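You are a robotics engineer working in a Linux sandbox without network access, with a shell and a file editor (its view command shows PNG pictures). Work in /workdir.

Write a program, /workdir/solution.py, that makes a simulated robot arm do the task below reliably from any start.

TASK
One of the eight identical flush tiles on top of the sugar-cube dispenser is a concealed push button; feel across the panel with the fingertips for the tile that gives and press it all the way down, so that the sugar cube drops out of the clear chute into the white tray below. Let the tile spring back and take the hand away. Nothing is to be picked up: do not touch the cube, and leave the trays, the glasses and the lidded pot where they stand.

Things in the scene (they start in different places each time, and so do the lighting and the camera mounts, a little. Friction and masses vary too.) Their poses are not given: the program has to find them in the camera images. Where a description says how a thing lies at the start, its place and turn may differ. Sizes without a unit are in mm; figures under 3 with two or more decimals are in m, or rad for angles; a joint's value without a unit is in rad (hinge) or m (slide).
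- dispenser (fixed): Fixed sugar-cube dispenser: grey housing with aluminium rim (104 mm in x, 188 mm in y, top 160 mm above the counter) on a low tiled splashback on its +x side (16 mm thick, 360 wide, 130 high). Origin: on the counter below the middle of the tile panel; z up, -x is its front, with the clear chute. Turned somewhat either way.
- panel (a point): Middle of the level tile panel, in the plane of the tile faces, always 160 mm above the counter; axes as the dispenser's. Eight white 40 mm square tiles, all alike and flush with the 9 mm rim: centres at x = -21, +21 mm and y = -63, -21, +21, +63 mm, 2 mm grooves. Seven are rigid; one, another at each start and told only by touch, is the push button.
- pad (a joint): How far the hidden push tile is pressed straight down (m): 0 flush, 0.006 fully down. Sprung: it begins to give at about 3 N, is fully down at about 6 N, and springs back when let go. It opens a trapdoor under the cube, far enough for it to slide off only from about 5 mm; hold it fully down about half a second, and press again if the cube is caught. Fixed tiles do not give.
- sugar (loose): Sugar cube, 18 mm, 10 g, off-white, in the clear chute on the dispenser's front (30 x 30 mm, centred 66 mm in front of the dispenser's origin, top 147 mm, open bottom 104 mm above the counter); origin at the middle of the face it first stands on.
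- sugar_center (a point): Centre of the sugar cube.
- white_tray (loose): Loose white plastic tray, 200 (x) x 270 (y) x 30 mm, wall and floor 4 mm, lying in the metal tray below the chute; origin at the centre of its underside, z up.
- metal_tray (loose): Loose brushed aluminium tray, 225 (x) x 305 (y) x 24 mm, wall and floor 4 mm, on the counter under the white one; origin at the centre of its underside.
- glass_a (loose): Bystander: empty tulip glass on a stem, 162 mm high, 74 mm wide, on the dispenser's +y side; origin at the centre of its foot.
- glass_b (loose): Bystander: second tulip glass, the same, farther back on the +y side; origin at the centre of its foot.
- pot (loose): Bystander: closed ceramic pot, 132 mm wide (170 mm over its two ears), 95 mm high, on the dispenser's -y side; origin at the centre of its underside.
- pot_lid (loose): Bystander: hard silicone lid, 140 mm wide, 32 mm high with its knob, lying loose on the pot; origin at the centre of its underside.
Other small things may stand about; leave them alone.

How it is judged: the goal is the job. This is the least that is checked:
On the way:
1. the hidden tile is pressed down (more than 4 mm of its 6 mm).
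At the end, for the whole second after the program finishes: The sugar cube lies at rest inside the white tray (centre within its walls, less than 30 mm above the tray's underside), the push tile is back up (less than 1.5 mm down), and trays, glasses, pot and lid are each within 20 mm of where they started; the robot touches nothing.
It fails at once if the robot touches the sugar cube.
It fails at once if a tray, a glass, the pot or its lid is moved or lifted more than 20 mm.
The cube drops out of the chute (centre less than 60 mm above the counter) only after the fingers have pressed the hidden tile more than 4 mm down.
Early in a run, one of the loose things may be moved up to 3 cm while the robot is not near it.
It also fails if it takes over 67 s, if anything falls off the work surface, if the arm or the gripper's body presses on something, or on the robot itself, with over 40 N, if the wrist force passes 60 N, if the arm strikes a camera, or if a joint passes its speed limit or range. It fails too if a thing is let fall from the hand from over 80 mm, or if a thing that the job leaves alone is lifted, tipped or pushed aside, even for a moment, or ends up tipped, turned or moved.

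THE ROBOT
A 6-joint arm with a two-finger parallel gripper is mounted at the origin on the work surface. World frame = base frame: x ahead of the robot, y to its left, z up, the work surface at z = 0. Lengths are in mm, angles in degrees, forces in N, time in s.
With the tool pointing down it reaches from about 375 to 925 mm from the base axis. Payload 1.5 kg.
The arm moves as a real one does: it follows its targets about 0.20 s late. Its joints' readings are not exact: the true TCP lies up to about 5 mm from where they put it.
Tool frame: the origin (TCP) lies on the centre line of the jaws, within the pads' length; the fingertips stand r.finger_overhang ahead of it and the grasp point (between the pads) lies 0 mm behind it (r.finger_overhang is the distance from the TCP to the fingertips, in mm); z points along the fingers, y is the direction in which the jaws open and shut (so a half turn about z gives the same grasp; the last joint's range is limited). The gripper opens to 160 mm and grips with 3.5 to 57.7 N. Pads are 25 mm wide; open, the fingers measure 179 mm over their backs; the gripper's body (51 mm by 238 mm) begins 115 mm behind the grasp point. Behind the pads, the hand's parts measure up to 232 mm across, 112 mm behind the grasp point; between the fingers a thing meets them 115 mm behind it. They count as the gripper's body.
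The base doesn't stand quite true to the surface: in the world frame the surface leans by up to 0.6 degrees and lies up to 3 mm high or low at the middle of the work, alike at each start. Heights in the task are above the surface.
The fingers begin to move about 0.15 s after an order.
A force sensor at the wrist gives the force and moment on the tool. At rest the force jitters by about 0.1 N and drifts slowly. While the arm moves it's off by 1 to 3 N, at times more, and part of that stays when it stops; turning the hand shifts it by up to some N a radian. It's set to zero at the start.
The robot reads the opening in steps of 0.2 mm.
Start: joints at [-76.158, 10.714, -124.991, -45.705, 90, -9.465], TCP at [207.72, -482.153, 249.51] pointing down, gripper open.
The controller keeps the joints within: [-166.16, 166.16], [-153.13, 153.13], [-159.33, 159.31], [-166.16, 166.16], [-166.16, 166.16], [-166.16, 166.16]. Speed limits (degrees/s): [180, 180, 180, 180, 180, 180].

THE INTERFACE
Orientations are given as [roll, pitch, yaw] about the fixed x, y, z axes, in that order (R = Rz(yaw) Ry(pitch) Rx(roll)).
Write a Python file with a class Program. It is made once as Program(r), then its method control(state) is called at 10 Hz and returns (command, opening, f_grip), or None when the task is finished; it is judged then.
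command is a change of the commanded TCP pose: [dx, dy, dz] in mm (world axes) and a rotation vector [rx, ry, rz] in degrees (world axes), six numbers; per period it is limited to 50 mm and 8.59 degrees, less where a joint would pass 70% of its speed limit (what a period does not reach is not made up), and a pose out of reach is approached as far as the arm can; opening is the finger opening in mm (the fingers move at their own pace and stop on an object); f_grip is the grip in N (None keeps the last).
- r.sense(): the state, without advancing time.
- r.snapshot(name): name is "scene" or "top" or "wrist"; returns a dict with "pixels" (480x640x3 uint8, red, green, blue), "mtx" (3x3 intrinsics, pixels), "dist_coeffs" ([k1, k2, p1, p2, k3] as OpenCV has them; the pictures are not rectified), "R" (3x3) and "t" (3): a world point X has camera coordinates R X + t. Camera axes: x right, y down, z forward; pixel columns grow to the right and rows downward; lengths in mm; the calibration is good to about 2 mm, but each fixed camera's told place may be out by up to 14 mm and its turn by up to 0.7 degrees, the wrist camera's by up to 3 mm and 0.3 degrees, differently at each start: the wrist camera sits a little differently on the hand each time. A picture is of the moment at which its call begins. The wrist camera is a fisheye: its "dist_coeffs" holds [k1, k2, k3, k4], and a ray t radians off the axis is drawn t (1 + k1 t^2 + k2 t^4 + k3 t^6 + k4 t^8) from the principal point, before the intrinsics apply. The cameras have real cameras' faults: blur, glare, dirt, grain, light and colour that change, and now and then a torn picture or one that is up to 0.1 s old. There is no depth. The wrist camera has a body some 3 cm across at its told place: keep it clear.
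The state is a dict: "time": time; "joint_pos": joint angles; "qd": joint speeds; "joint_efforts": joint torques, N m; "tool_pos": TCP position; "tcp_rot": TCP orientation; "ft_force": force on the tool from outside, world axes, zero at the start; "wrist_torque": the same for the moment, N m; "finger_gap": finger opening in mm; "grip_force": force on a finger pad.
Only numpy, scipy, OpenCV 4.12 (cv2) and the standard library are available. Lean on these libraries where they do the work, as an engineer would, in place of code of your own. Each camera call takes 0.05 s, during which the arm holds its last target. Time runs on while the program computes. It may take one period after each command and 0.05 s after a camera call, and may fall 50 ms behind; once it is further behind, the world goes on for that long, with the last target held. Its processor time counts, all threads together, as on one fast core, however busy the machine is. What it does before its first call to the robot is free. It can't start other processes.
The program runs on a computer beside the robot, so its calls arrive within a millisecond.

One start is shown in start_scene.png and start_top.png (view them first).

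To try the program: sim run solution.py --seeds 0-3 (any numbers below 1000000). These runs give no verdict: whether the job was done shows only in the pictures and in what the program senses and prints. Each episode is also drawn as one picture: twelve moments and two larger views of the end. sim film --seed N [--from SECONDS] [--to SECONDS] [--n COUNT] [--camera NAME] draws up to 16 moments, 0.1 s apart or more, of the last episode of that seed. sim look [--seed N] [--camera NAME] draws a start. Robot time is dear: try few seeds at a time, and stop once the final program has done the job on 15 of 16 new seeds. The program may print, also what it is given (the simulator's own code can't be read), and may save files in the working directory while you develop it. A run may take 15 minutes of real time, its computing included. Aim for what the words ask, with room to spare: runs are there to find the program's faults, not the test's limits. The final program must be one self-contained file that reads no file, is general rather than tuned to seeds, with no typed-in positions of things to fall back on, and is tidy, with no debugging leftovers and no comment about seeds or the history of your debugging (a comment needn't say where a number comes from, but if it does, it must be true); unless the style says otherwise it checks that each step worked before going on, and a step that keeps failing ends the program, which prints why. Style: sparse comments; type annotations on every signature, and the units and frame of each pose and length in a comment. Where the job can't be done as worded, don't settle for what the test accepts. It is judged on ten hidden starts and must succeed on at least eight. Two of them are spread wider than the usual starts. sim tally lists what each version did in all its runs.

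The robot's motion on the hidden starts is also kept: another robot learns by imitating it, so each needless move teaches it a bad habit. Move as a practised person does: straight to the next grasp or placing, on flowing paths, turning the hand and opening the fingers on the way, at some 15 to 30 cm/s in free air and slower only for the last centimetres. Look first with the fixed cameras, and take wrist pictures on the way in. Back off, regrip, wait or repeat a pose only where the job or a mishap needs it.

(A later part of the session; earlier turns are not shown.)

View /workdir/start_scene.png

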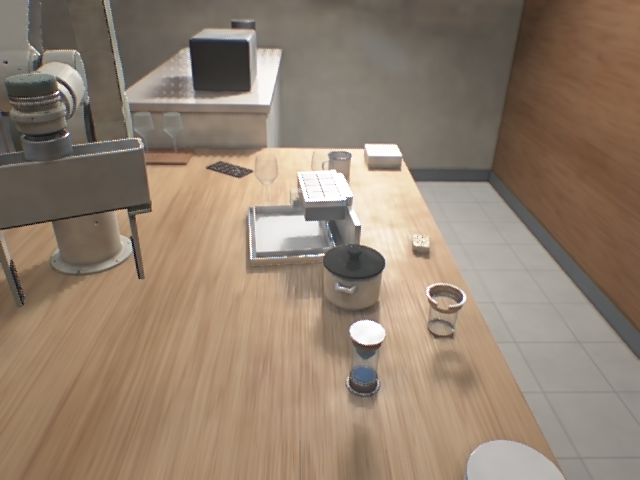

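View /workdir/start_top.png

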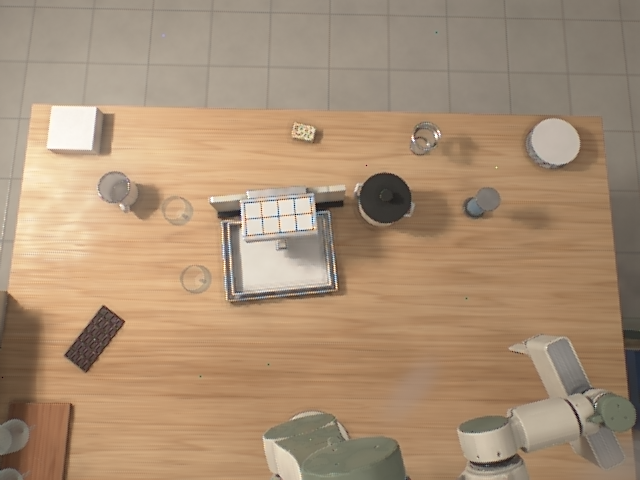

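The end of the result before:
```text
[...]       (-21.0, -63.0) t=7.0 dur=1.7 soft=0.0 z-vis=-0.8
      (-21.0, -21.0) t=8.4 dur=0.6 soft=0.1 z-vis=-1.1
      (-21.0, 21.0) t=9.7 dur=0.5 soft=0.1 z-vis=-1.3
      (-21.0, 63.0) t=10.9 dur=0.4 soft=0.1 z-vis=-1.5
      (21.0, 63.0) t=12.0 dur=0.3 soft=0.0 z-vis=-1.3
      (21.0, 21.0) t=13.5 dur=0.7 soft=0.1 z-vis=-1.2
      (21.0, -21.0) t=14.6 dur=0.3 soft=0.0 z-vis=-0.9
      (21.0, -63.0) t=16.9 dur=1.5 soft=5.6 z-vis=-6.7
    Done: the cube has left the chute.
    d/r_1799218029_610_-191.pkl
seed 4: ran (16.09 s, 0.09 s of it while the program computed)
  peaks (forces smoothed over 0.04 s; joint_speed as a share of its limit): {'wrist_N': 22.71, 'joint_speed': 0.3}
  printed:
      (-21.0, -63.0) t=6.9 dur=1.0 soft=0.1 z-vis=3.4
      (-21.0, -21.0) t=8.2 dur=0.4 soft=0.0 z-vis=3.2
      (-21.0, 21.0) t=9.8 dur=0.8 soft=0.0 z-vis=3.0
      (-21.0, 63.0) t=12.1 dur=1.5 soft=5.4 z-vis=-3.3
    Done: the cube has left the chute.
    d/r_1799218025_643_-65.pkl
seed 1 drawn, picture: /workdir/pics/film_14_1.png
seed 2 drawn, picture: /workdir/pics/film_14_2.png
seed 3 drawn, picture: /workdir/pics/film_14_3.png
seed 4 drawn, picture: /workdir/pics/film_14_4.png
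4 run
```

```bash
cd /workdir; cat > v4.py <<'E'
import pickle,glob,sys,cv2,numpy as np,solution as S
np.set_printoptions(precision=2,suppress=True,linewidth=200)
rows=[]
for f in sys.argv[1:]:
    log,shots=pickle.load(open(f,'rb'));row=[];print(f)
    for tag,n,st,x,p in shots:
        if n!='wrist':continue
        P=S.Panel(*p)
        if tag in('approach','pre'):
            q=S.find_panel_close_up(x,P);print('  ',tag,round(st['time'],2),q and (q.centre,round(np.degrees(q.yaw),1)),st['tool_pos'])
        if tag in('before','check','end'):
            q=S.find_panel_close_up(x,P)
            d=np.median(S.plan_view(x,S.Panel(P.to_world(S.TRAPDOOR),P.yaw),5,1));t=np.median(S.plan_view(x,S.Panel(P.to_world((-21,0,0)),P.yaw),18,1))
            print('  ',tag,round(st['time'],2),q and q.centre-P.centre,d,t,round(d/t,2))
    for tg,k in(('before',0),('press',0),('check',0)):
        l=[x for tag,n,st,x,p in shots if tag==tg]
        row.append(l[k]['pixels'][...,::-1] if l else np.zeros((480,640,3),np.uint8))
    rows.append(np.hstack(row))
cv2.imwrite('d/o.png',np.vstack(rows))
E
python3 v4.py d/r_*
```

View /workdir/d/o.png

```text
d/r_1799218021_563_-25.pkl
   pre 3.15 (array([562.41, -25.64, 157.97]), np.float64(-13.2)) [434.63   0.63 232.24]
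   before 3.15 [-0.07 -0.05  0.55] 136.0 161.0 0.84
   before 3.85 [-0.04 -0.05  0.31] 128.15625 157.0 0.82
   approach 4.6 (array([563.1 , -25.82, 158.81]), np.float64(-13.4)) [480.18 -38.52 240.13]
   approach 4.95 (array([562.99, -25.27, 158.58]), np.float64(-13.3)) [515.49 -70.68 224.24]
   approach 5.7 (array([563.14, -24.85, 158.41]), np.float64(-13.3)) [528.31 -81.69 179.21]
   check 10.7 [-0.96 -0.73  0.01] 92.08789 163.57812 0.56
   end 10.7 [-0.92 -0.74  0.08] 92.00391 163.9336 0.56
d/r_1799218025_643_-65.pkl
   pre 3.34 (array([642.66, -65.51, 156.97]), np.float64(-22.2)) [493.44 -11.26 232.3 ]
   before 3.34 [-0.01  0.02  0.1 ] 146.14355 166.04688 0.88
   before 4.04 [-0.01 -0.02  0.02] 152.40039 171.0 0.89
   approach 4.79 (array([643.45, -66.22, 157.76]), np.float64(-22.3)) [543.07 -58.63 239.52]
   approach 5.14 (array([643.06, -65.56, 157.25]), np.float64(-22.4)) [583.23 -99.5  225.44]
   approach 5.89 (array([643.18, -65.29, 156.79]), np.float64(-22.3)) [ 599.92 -115.73  177.99]
   check 14.69 [-0.51 -0.11  0.03] 112.25 166.43945 0.67
   end 14.69 [-0.53 -0.15  0.05] 112.25 166.46387 0.67
d/r_1799218029_610_-191.pkl
   pre 2.75 (array([ 609.03, -191.09,  160.57]), np.float64(-11.7)) [ 467.65 -180.13  232.24]
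   before 2.75 [ 0.    0.01 -0.  ] 99.3457 112.0 0.89
   before 3.45 [ 0.01  0.03 -0.04] 98.125 112.0 0.88
   approach 4.2 (array([ 609.92, -191.45,  161.74]), np.float64(-11.7)) [ 519.9  -211.63  241.19]
   approach 4.55 (array([ 609.58, -191.14,  161.47]), np.float64(-11.8)) [ 561.62 -238.17  226.67]
   approach 5.3 (array([ 609.89, -191.26,  161.74]), np.float64(-11.7)) [ 576.36 -248.59  182.16]
   check 19.6 [-0.75  0.15 -1.46] 81.87402 126.0 0.65
   end 19.6 [-0.8   0.2  -1.32] 72.021484 111.5 0.65
d/r_1799218030_594_-1.pkl
   pre 3.3 (array([593.34,  -1.22, 159.1 ]), np.float64(13.6)) [444.68 -22.93 232.27]
   before 3.3 [ 0.01 -0.   -0.07] 50.663086 131.94531 0.38
   before 4.0 [ 0.01 -0.   -0.07] 50.265625 132.0 0.38
   approach 4.75 (array([594.36,  -1.59, 159.99]), np.float64(13.7)) [510.94 -42.38 240.6 ]
   approach 5.1 (array([594.  ,  -1.48, 159.83]), np.float64(13.5)) [565.79 -59.7  227.36]
   approach 5.85 (array([594.18,  -1.34, 159.67]), np.float64(13.7)) [588.57 -67.63 180.61]
   check 20.05 [-0.94  0.17 -0.86] 42.097656 133.0586 0.32
   end 20.05 [-0.92  0.17 -0.84] 41.253906 133.03125 0.31
```

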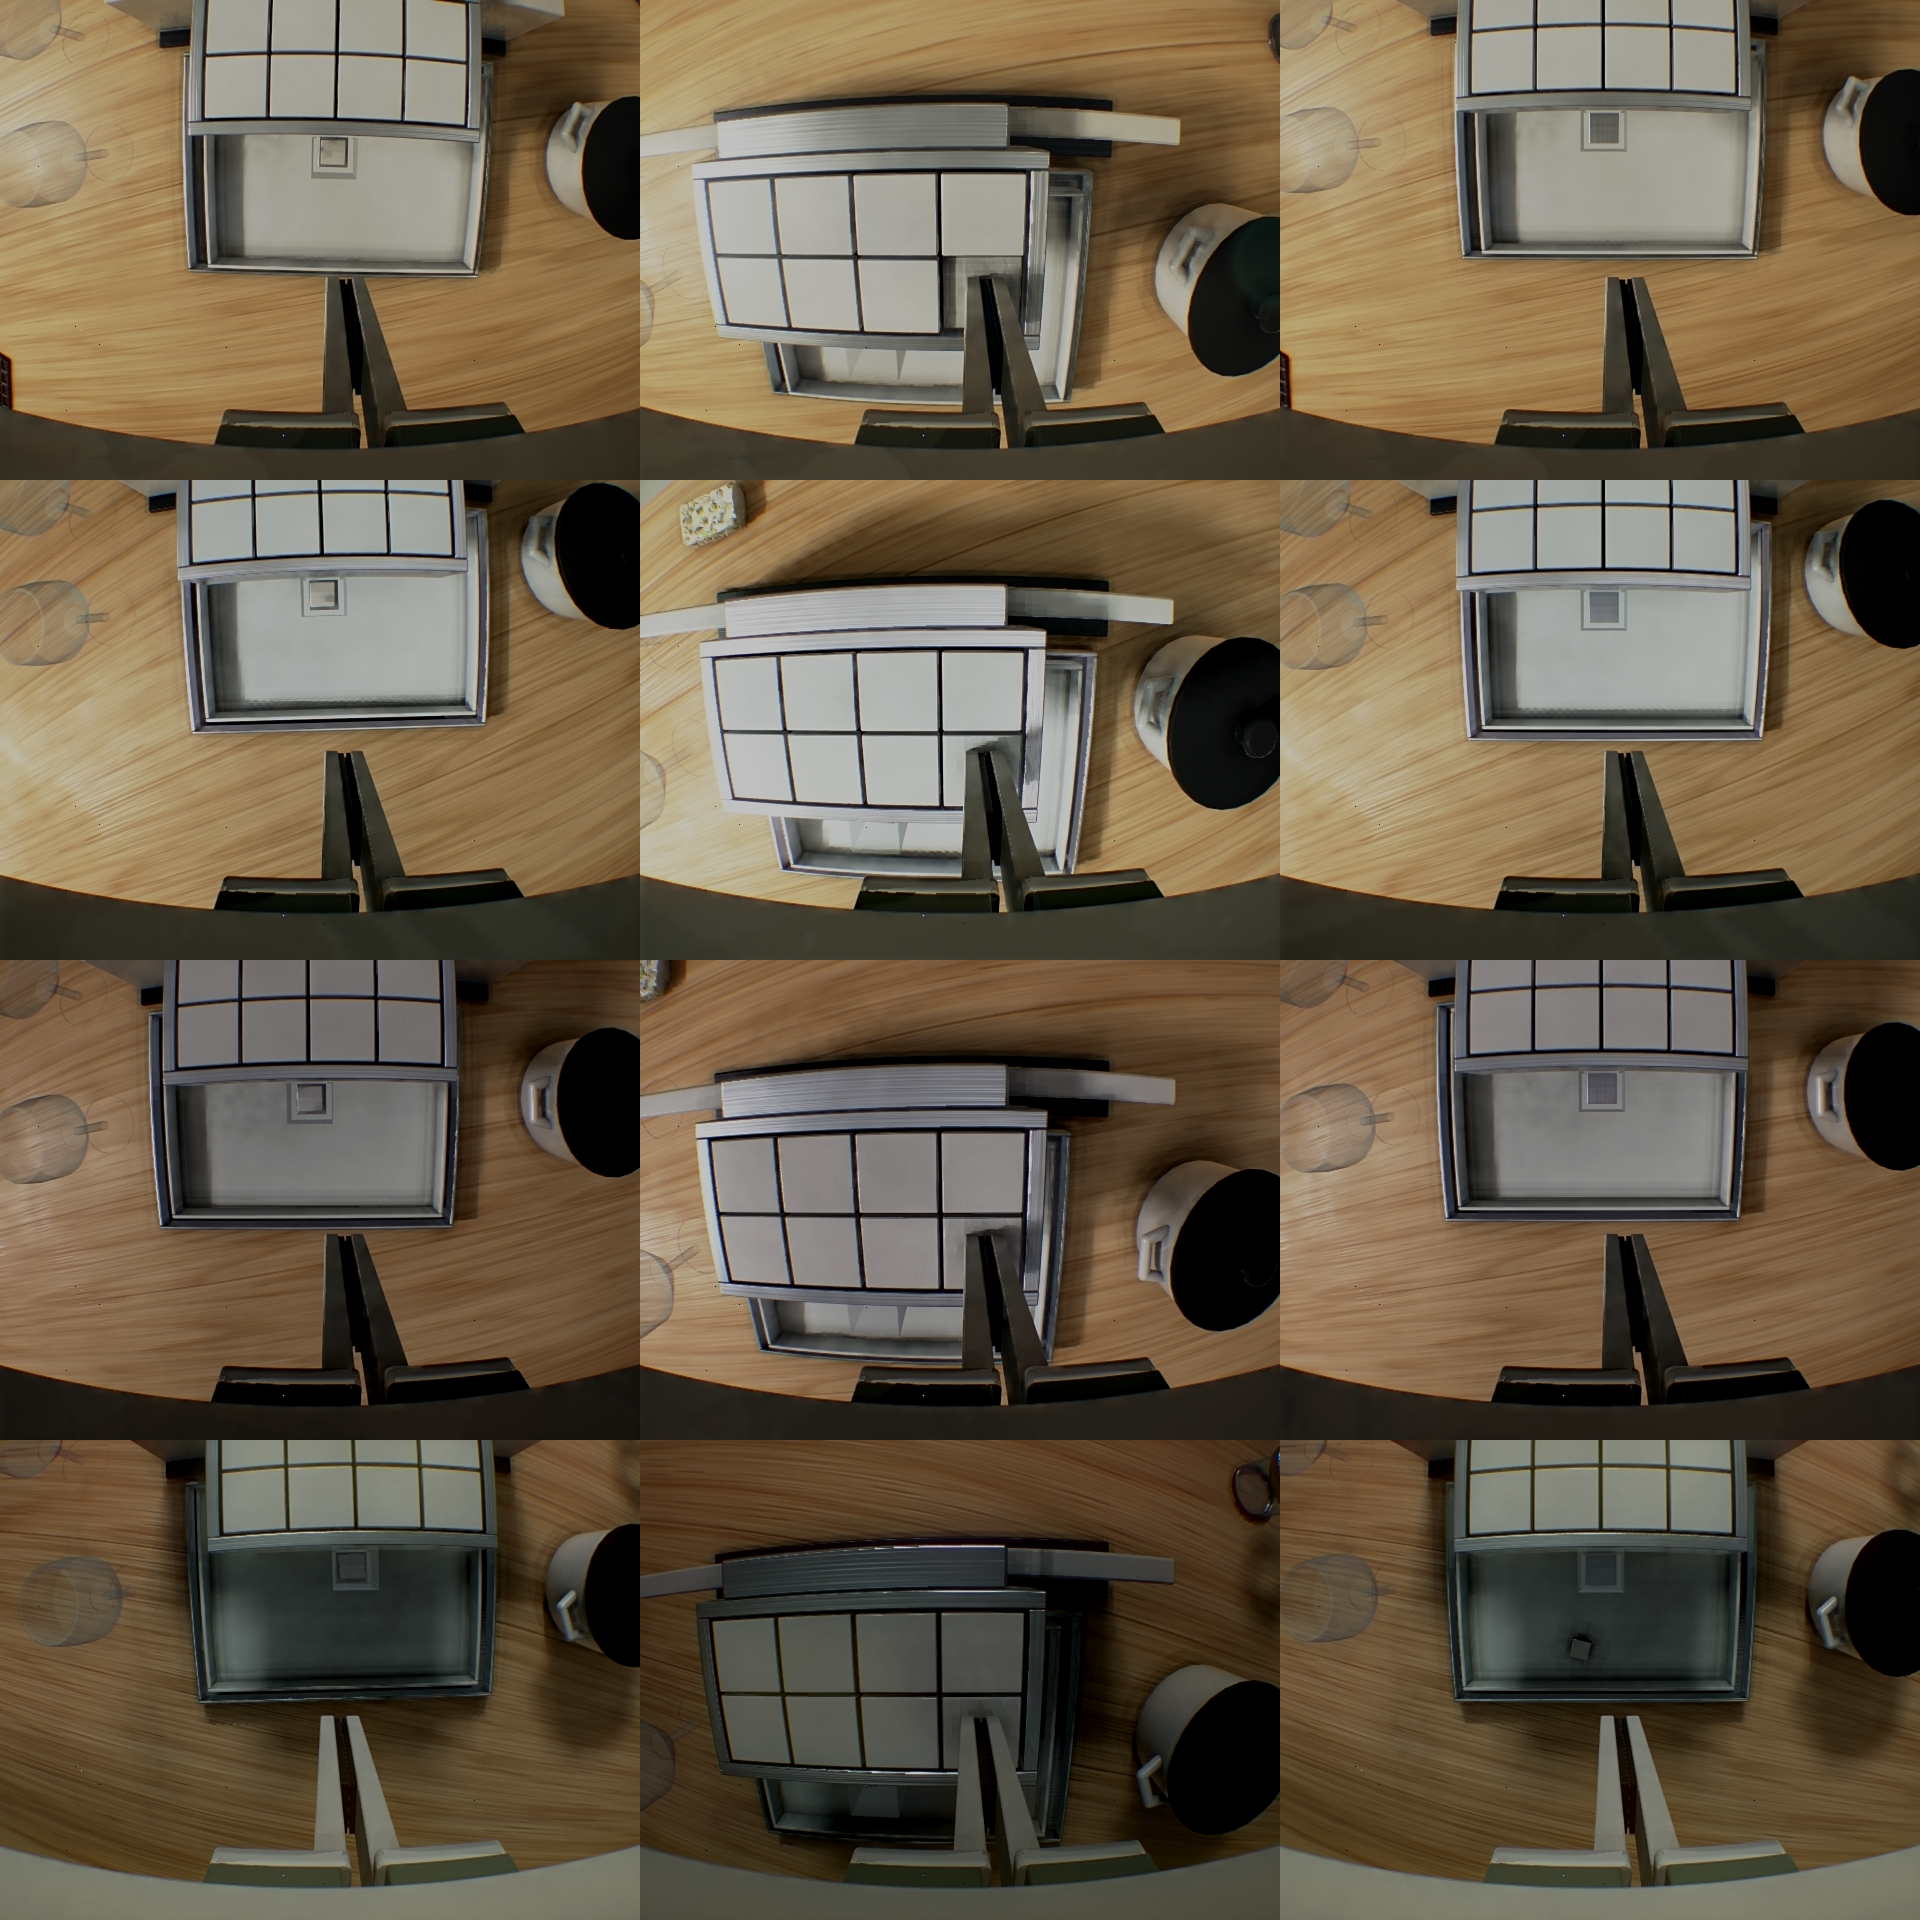

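```bash
cd /workdir; cat > v5.py <<'E'
import pickle,glob,sys,cv2,numpy as np,solution as S
rows=[[],[]]
for f in sys.argv[1:]:
    log,shots=pickle.load(open(f,'rb'))
    for r,tg in enumerate(('before','check')):
        x,p=[(x,p) for tag,n,st,x,p in shots if tag==tg][0]
        P=S.Panel(*p);P=S.find_panel_close_up(x,P) or P
        v=S.plan_view(x,S.Panel(P.to_world(S.TRAPDOOR),P.yaw),24,.1)[::-1,::-1]
        rows[r].append(np.clip(v/np.percentile(v,90)*220,0,255))
cv2.imwrite('d/o.png',np.vstack([np.hstack(r) for r in rows]))
E
python3 v5.py d/r_*; sim film --seed 2 --from 7 --to 10 --n 12 --camera scene
```

View /workdir/d/o.png

View /workdir/pics/film_14_2.png

```text
picture: /workdir/pics/part_0_2.png
[ WARN:0@0.896] global loadsave.cpp:1063 imwrite_ Unsupported depth image for selected encoder is fallbacked to CV_8U.
```

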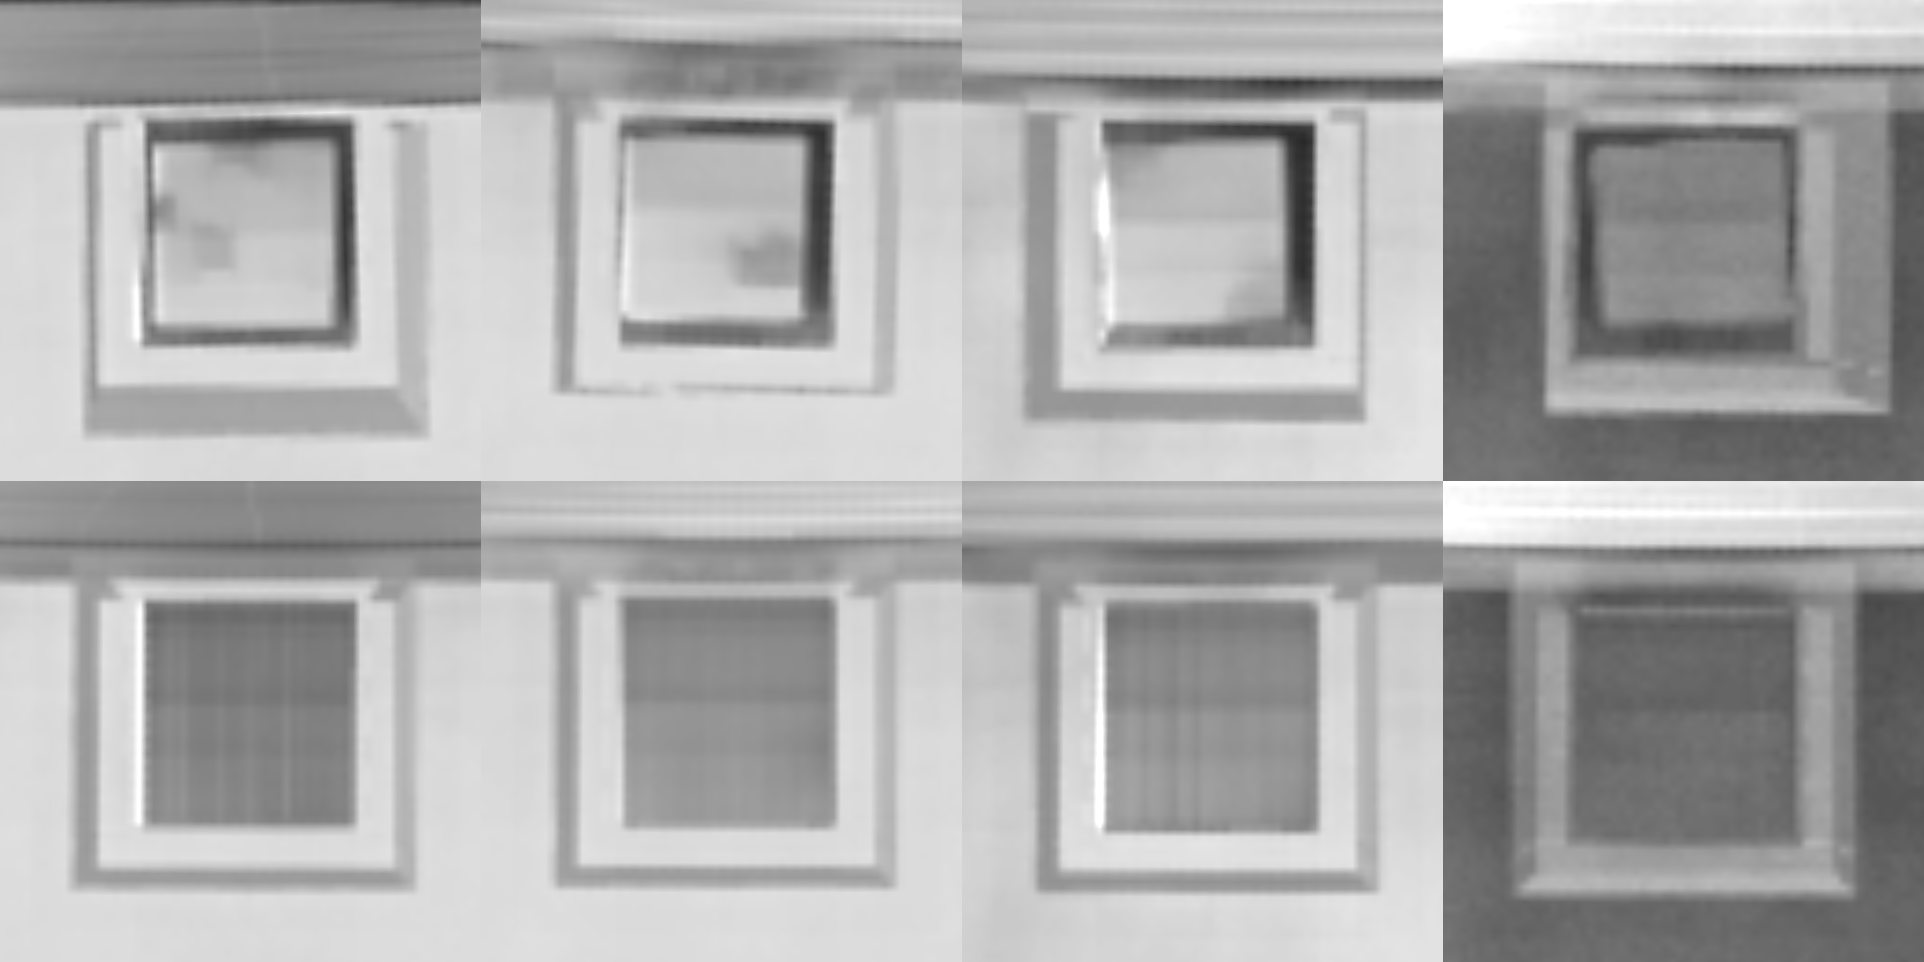

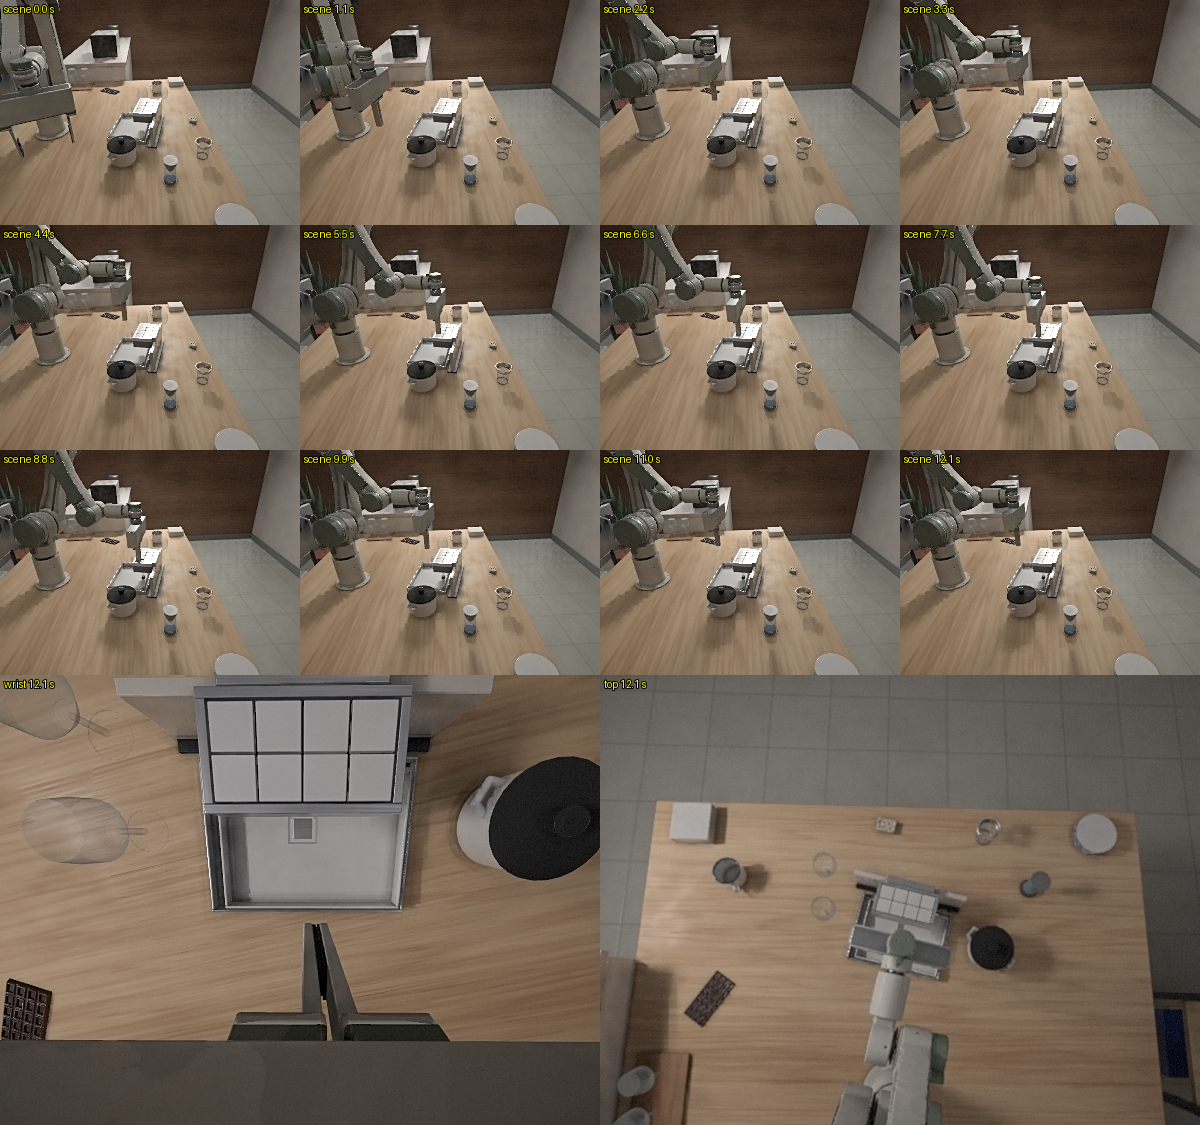

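View /workdir/pics/part_0_2.png

```bash
cd /workdir; cat > v6.py <<'E'
import pickle,sys,numpy as np
np.set_printoptions(precision=2,suppress=True,linewidth=200)
log,shots=pickle.load(open(sys.argv[1],'rb'))
for tag,st,p in log:
    if float(sys.argv[2])<=st['time']<float(sys.argv[3]): print(f"{st['time']:.2f} {tag:8s}",p,st['tool_pos'],st['ft_force'])
E
python3 v6.py d/r_1799218025_643_-65.pkl 5 15; python3 -c "
import cv2,numpy as np
o=[]
for k in (1,2,3,4):
    im=cv2.imread(f'pics/film_14_{k}.png');o.append(np.vstack([cv2.resize(im[y:y+225,x:x+300][70:170,90:190],None,fx=4.5,fy=4.5,interpolation=cv2.INTER_CUBIC) for x,y in((0,0),(900,450))]))
cv2.imwrite('d/o.png',np.hstack(o))"
```

View /workdir/d/o.png

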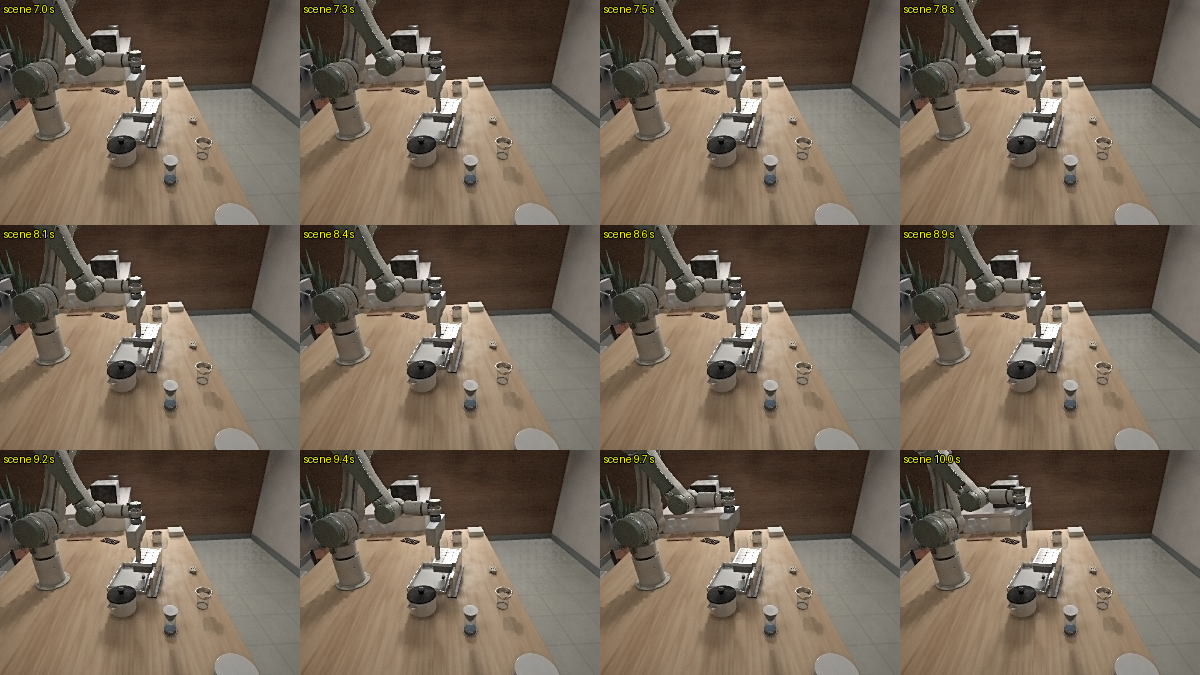

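```text
5.04 approach [ 596.5  -112.95  207.12] [573.54 -89.72 232.61] [ 2.55 -1.42  0.33]
5.14 approach [ 598.4  -114.57  196.43] [583.23 -99.5  225.44] [ 2.95 -0.85  0.24]
5.29 approach [ 599.34 -115.51  188.3 ] [ 591.94 -109.39  210.93] [ 2.43 -1.75 -0.42]
5.39 approach [ 599.63 -115.79  182.56] [ 595.75 -112.23  203.88] [ 2.03 -1.48  0.6 ]
5.49 approach [ 599.67 -115.83  179.25] [ 598.15 -114.02  196.12] [ 2.94 -1.43 -0.31]
5.59 approach [ 599.67 -115.83  177.25] [ 599.32 -115.03  189.13] [ 3.01 -1.07 -0.08]
5.69 approach [ 599.67 -115.83  175.25] [ 599.28 -115.3   183.44] [ 2.66 -1.54 -0.34]
5.79 approach [ 599.67 -115.83  174.25] [ 599.64 -115.55  180.23] [ 2.23 -1.36  0.11]
5.89 press    [ 599.81 -115.58  173.75] [ 599.92 -115.73  177.99] [ 2.28 -1.53 -0.34]
6.04 press    [ 599.81 -115.58  173.25] [ 599.76 -115.78  175.45] [ 2.54 -1.26 -0.26]
6.14 press    [ 599.81 -115.58  172.75] [ 599.89 -115.81  174.72] [ 2.52 -1.44 -0.46]
6.24 press    [ 599.81 -115.58  172.25] [ 599.95 -115.83  174.14] [ 2.51 -1.39 -0.07]
6.34 press    [ 599.81 -115.58  171.75] [ 599.88 -115.81  173.46] [ 2.35 -1.62  0.13]
6.44 press    [ 599.81 -115.58  171.25] [ 599.83 -115.75  172.84] [ 2.28 -1.51  0.22]
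6.54 press    [ 599.81 -115.58  170.75] [ 599.81 -115.77  172.28] [ 2.52 -1.53  0.19]
6.64 press    [ 599.81 -115.58  170.25] [ 599.81 -115.77  171.75] [ 2.37 -1.43  0.18]
6.74 press    [ 599.81 -115.58  169.75] [ 599.81 -115.75  171.25] [ 1.61 -1.05  1.8 ]
6.84 press    [ 599.81 -115.58  169.25] [ 599.83 -115.79  171.2 ] [-2.09  0.16  6.11]
6.94 hop      [ 600.05 -115.    171.99] [ 599.86 -115.8   171.18] [-6.94  1.64 12.68]
7.09 hop      [ 601.97 -110.33  176.14] [ 599.89 -115.81  171.13] [-11.22   2.82  18.27]
7.19 hop      [ 605.75 -101.13  178.15] [ 599.85 -115.77  171.21] [-4.09  0.13  9.94]
7.29 hop      [609.36 -92.32 177.96] [ 599.65 -113.84  171.53] [ 2.18 -2.46 -0.48]
7.39 hop      [612.22 -85.38 176.77] [ 602.5  -108.06  174.55] [ 2.15 -2.09 -0.03]
7.49 hop      [614.28 -80.37 175.07] [ 606.6  -100.08  177.07] [ 2.3  -1.4   0.41]
7.59 hop      [615.48 -77.44 173.08] [609.82 -92.1  177.81] [ 1.99 -1.45  0.67]
7.69 hop      [615.77 -76.73 171.45] [612.29 -85.58 176.68] [ 2.8  -1.09  0.54]
7.79 press    [615.77 -76.73 170.95] [613.43 -80.84 174.29] [ 3.09 -1.04 -0.05]
7.89 press    [615.77 -76.73 170.45] [614.45 -78.33 172.41] [ 2.88 -0.88 -0.32]
7.99 press    [615.77 -76.73 169.95] [615.04 -77.39 171.35] [ 2.33 -0.89 -0.1 ]
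8.09 press    [615.77 -76.73 169.45] [615.35 -77.22 171.05] [ 1.38 -1.48 -0.19]
8.19 hop      [616.01 -76.15 172.19] [615.9  -77.08 170.95] [-5.5   1.05 11.69]
8.29 hop      [617.93 -71.48 176.34] [616.19 -76.94 171.03] [ 1.73 -1.08  1.52]
8.39 hop      [621.71 -62.28 178.35] [616.27 -76.84 171.07] [ 1.93 -1.72  0.24]
8.49 hop      [625.32 -53.47 178.16] [616.13 -74.45 171.87] [ 1.38 -1.62 -0.58]
8.59 hop      [628.18 -46.53 176.97] [619.35 -68.89 175.63] [ 1.92 -2.21 -0.18]
8.69 hop      [630.24 -41.52 175.27] [622.88 -61.02 177.81] [ 2.89 -1.27 -0.13]
8.79 hop      [631.44 -38.59 173.28] [626.1  -53.12 178.44] [ 2.58 -1.07  0.55]
8.89 hop      [631.73 -37.88 171.65] [628.23 -46.7  176.85] [ 2.4  -0.8   0.34]
8.99 press    [631.73 -37.88 171.15] [629.49 -42.08 174.54] [ 2.51 -0.85 -0.22]
9.09 press    [631.73 -37.88 170.65] [630.33 -39.56 172.54] [ 2.55 -1.3   0.19]
9.19 press    [631.73 -37.88 170.15] [630.96 -38.61 171.51] [ 2.23 -1.38  0.11]
9.29 press    [631.73 -37.88 169.65] [631.38 -38.37 171.07] [ 2.3  -1.39  0.22]
9.39 press    [631.73 -37.88 169.15] [631.61 -38.29 170.81] [-0.43 -1.16  3.32]
9.49 press    [631.73 -37.88 168.65] [632.04 -38.14 170.77] [-0.32 -0.6   4.19]
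9.59 press    [631.73 -37.88 168.15] [632.34 -38.05 170.84] [ 0.88 -1.68  1.28]
9.69 press    [631.73 -37.88 167.65] [632.67 -38.01 170.79] [-0.08 -1.14  2.23]
9.79 hop      [631.97 -37.3  170.39] [633.08 -38.05 170.77] [-7.68  0.47 13.26]
9.89 hop      [633.89 -32.63 174.54] [633.31 -38.06 170.75] [-7.44  0.26 12.88]
9.99 hop      [637.67 -23.43 176.55] [633.37 -38.07 170.77] [-0.6  -1.47  6.43]
10.09 hop      [641.28 -14.62 176.36] [632.78 -36.17 170.83] [ 1.44 -2.8  -0.51]
10.19 hop      [644.14  -7.68 175.17] [634.71 -29.96 173.01] [ 1.81 -1.35 -0.03]
10.29 hop      [646.2   -2.67 173.47] [638.72 -22.13 175.85] [ 1.83 -1.49  0.27]
10.39 hop      [647.4    0.26 171.48] [642.14 -14.25 176.64] [ 2.59 -1.19  0.02]
10.49 hop      [647.69   0.97 169.85] [644.1   -7.79 174.86] [ 2.22 -1.53 -0.09]
10.59 press    [647.69   0.97 169.35] [645.54  -3.21 172.75] [ 2.26 -1.27 -0.16]
10.69 press    [647.69   0.97 168.85] [646.2   -0.7  170.65] [ 2.23 -1.37 -0.23]
10.79 press    [647.69   0.97 168.35] [646.89  -0.43 169.89] [ 0.3  -2.41  2.09]
10.89 press    [647.69   0.97 167.85] [647.26  -0.23 169.44] [-0.47 -2.45  3.17]
10.99 press    [647.69   0.97 167.35] [647.49  -0.15 169.01] [-0.57 -2.44  3.18]
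11.09 press    [647.69   0.97 166.85] [647.77   0.04 168.65] [-0.44 -3.18  3.42]
11.19 press    [647.69   0.97 166.35] [647.99   0.2  168.25] [-0.63 -3.36  3.52]
11.29 press    [647.69   0.97 165.85] [648.21   0.32 167.88] [-0.93 -3.19  3.91]
11.39 press    [647.69   0.97 165.35] [648.31   0.42 167.42] [-1.07 -3.47  3.99]
11.49 press    [647.69   0.97 164.85] [648.33   0.43 166.95] [-0.34 -3.99  4.41]
11.59 press    [647.69   0.97 164.35] [648.32   0.41 166.44] [-0.36 -4.18  4.75]
11.69 press    [647.69   0.97 163.85] [648.3    0.43 165.92] [ 0.12 -4.5   4.83]
11.79 press    [647.69   0.97 163.35] [648.31   0.42 165.43] [ 0.45 -4.81  5.33]
11.89 press    [647.69   0.97 162.85] [648.35   0.47 164.96] [ 0.54 -4.01  5.54]
11.99 press    [647.69   0.97 162.35] [648.37   0.52 164.53] [-0.04 -4.66  6.28]
12.09 press    [647.69   0.97 162.35] [648.44   0.51 164.46] [-4.47 -4.04 11.8 ]
12.19 press    [647.69   0.97 162.35] [648.46   0.49 164.41] [-7.42 -3.91 15.09]
12.29 press    [647.69   0.97 162.35] [648.52   0.49 164.44] [-8.76 -3.91 16.8 ]
12.39 press    [647.69   0.97 162.35] [648.48   0.5  164.37] [-9.4  -3.82 17.69]
12.49 press    [647.69   0.97 162.35] [648.49   0.53 164.4 ] [-9.61 -3.75 17.8 ]
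12.59 press    [647.69   0.97 162.35] [648.48   0.52 164.39] [-9.56 -3.82 18.16]
12.69 press    [647.69   0.97 162.35] [648.49   0.52 164.38] [-9.63 -3.84 18.07]
12.79 press    [647.69   0.97 162.35] [648.47   0.5  164.38] [-9.46 -3.71 18.14]
12.89 out      [647.61   0.96 165.92] [648.49   0.49 164.4 ] [-9.6  -3.46 17.97]
12.99 out      [646.84   0.86 173.88] [648.47   0.51 164.37] [-9.52 -3.59 18.1 ]
13.09 out      [643.64   0.46 185.97] [648.32   0.55 164.57] [ 2.61 -5.07  4.78]
13.19 out      [634.83  -0.65 200.43] [647.71   1.38 167.94] [ 4.22 -3.76  2.52]
13.29 out      [617.81  -2.79 213.29] [643.52   3.27 173.96] [ 2.14 -0.74 -2.08]
13.39 out      [597.19  -5.39 220.86] [639.95   2.7  187.51] [ 3.01 -0.3  -0.06]
13.49 out      [577.8   -7.83 224.57] [630.52   1.17 201.89] [ 3.04 -1.29  0.49]
13.59 out      [560.39 -10.02 226.38] [614.86  -0.88 213.25] [ 2.37 -0.91  0.36]
13.69 out      [545.16 -11.93 227.22] [596.18  -3.19 220.54] [ 2.25 -0.8   0.6 ]
13.79 out      [532.15 -13.57 227.59] [577.63  -5.48 224.63] [ 1.97 -2.07  0.02]
13.89 out      [521.38 -14.93 227.73] [560.78  -7.6  227.03] [ 2.52 -1.21  0.03]
13.99 out      [512.85 -16.   227.77] [545.78  -9.47 228.21] [ 2.18 -1.14  0.35]
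14.09 out      [506.57 -16.79 227.78] [532.93 -11.08 228.82] [ 2.77 -0.8  -0.17]
14.19 out      [502.55 -17.3  227.79] [522.34 -12.6  229.11] [ 2.2  -1.18  0.2 ]
14.29 out      [500.63 -17.54 227.79] [514.15 -14.37 228.96] [ 1.74 -1.79 -0.52]
14.39 check    [500.63 -17.54 227.79] [508.   -15.73 228.47] [ 1.94 -1.4  -0.16]
14.49 check    [500.63 -17.54 227.79] [504.08 -16.61 228.13] [ 1.67 -1.61  0.3 ]
14.59 check    [500.63 -17.54 227.79] [502.2  -17.12 227.99] [ 2.05 -1.63  0.08]
14.69 check    [500.63 -17.54 227.79] [501.46 -17.32 227.88] [ 2.3  -1.32 -0.04]
```

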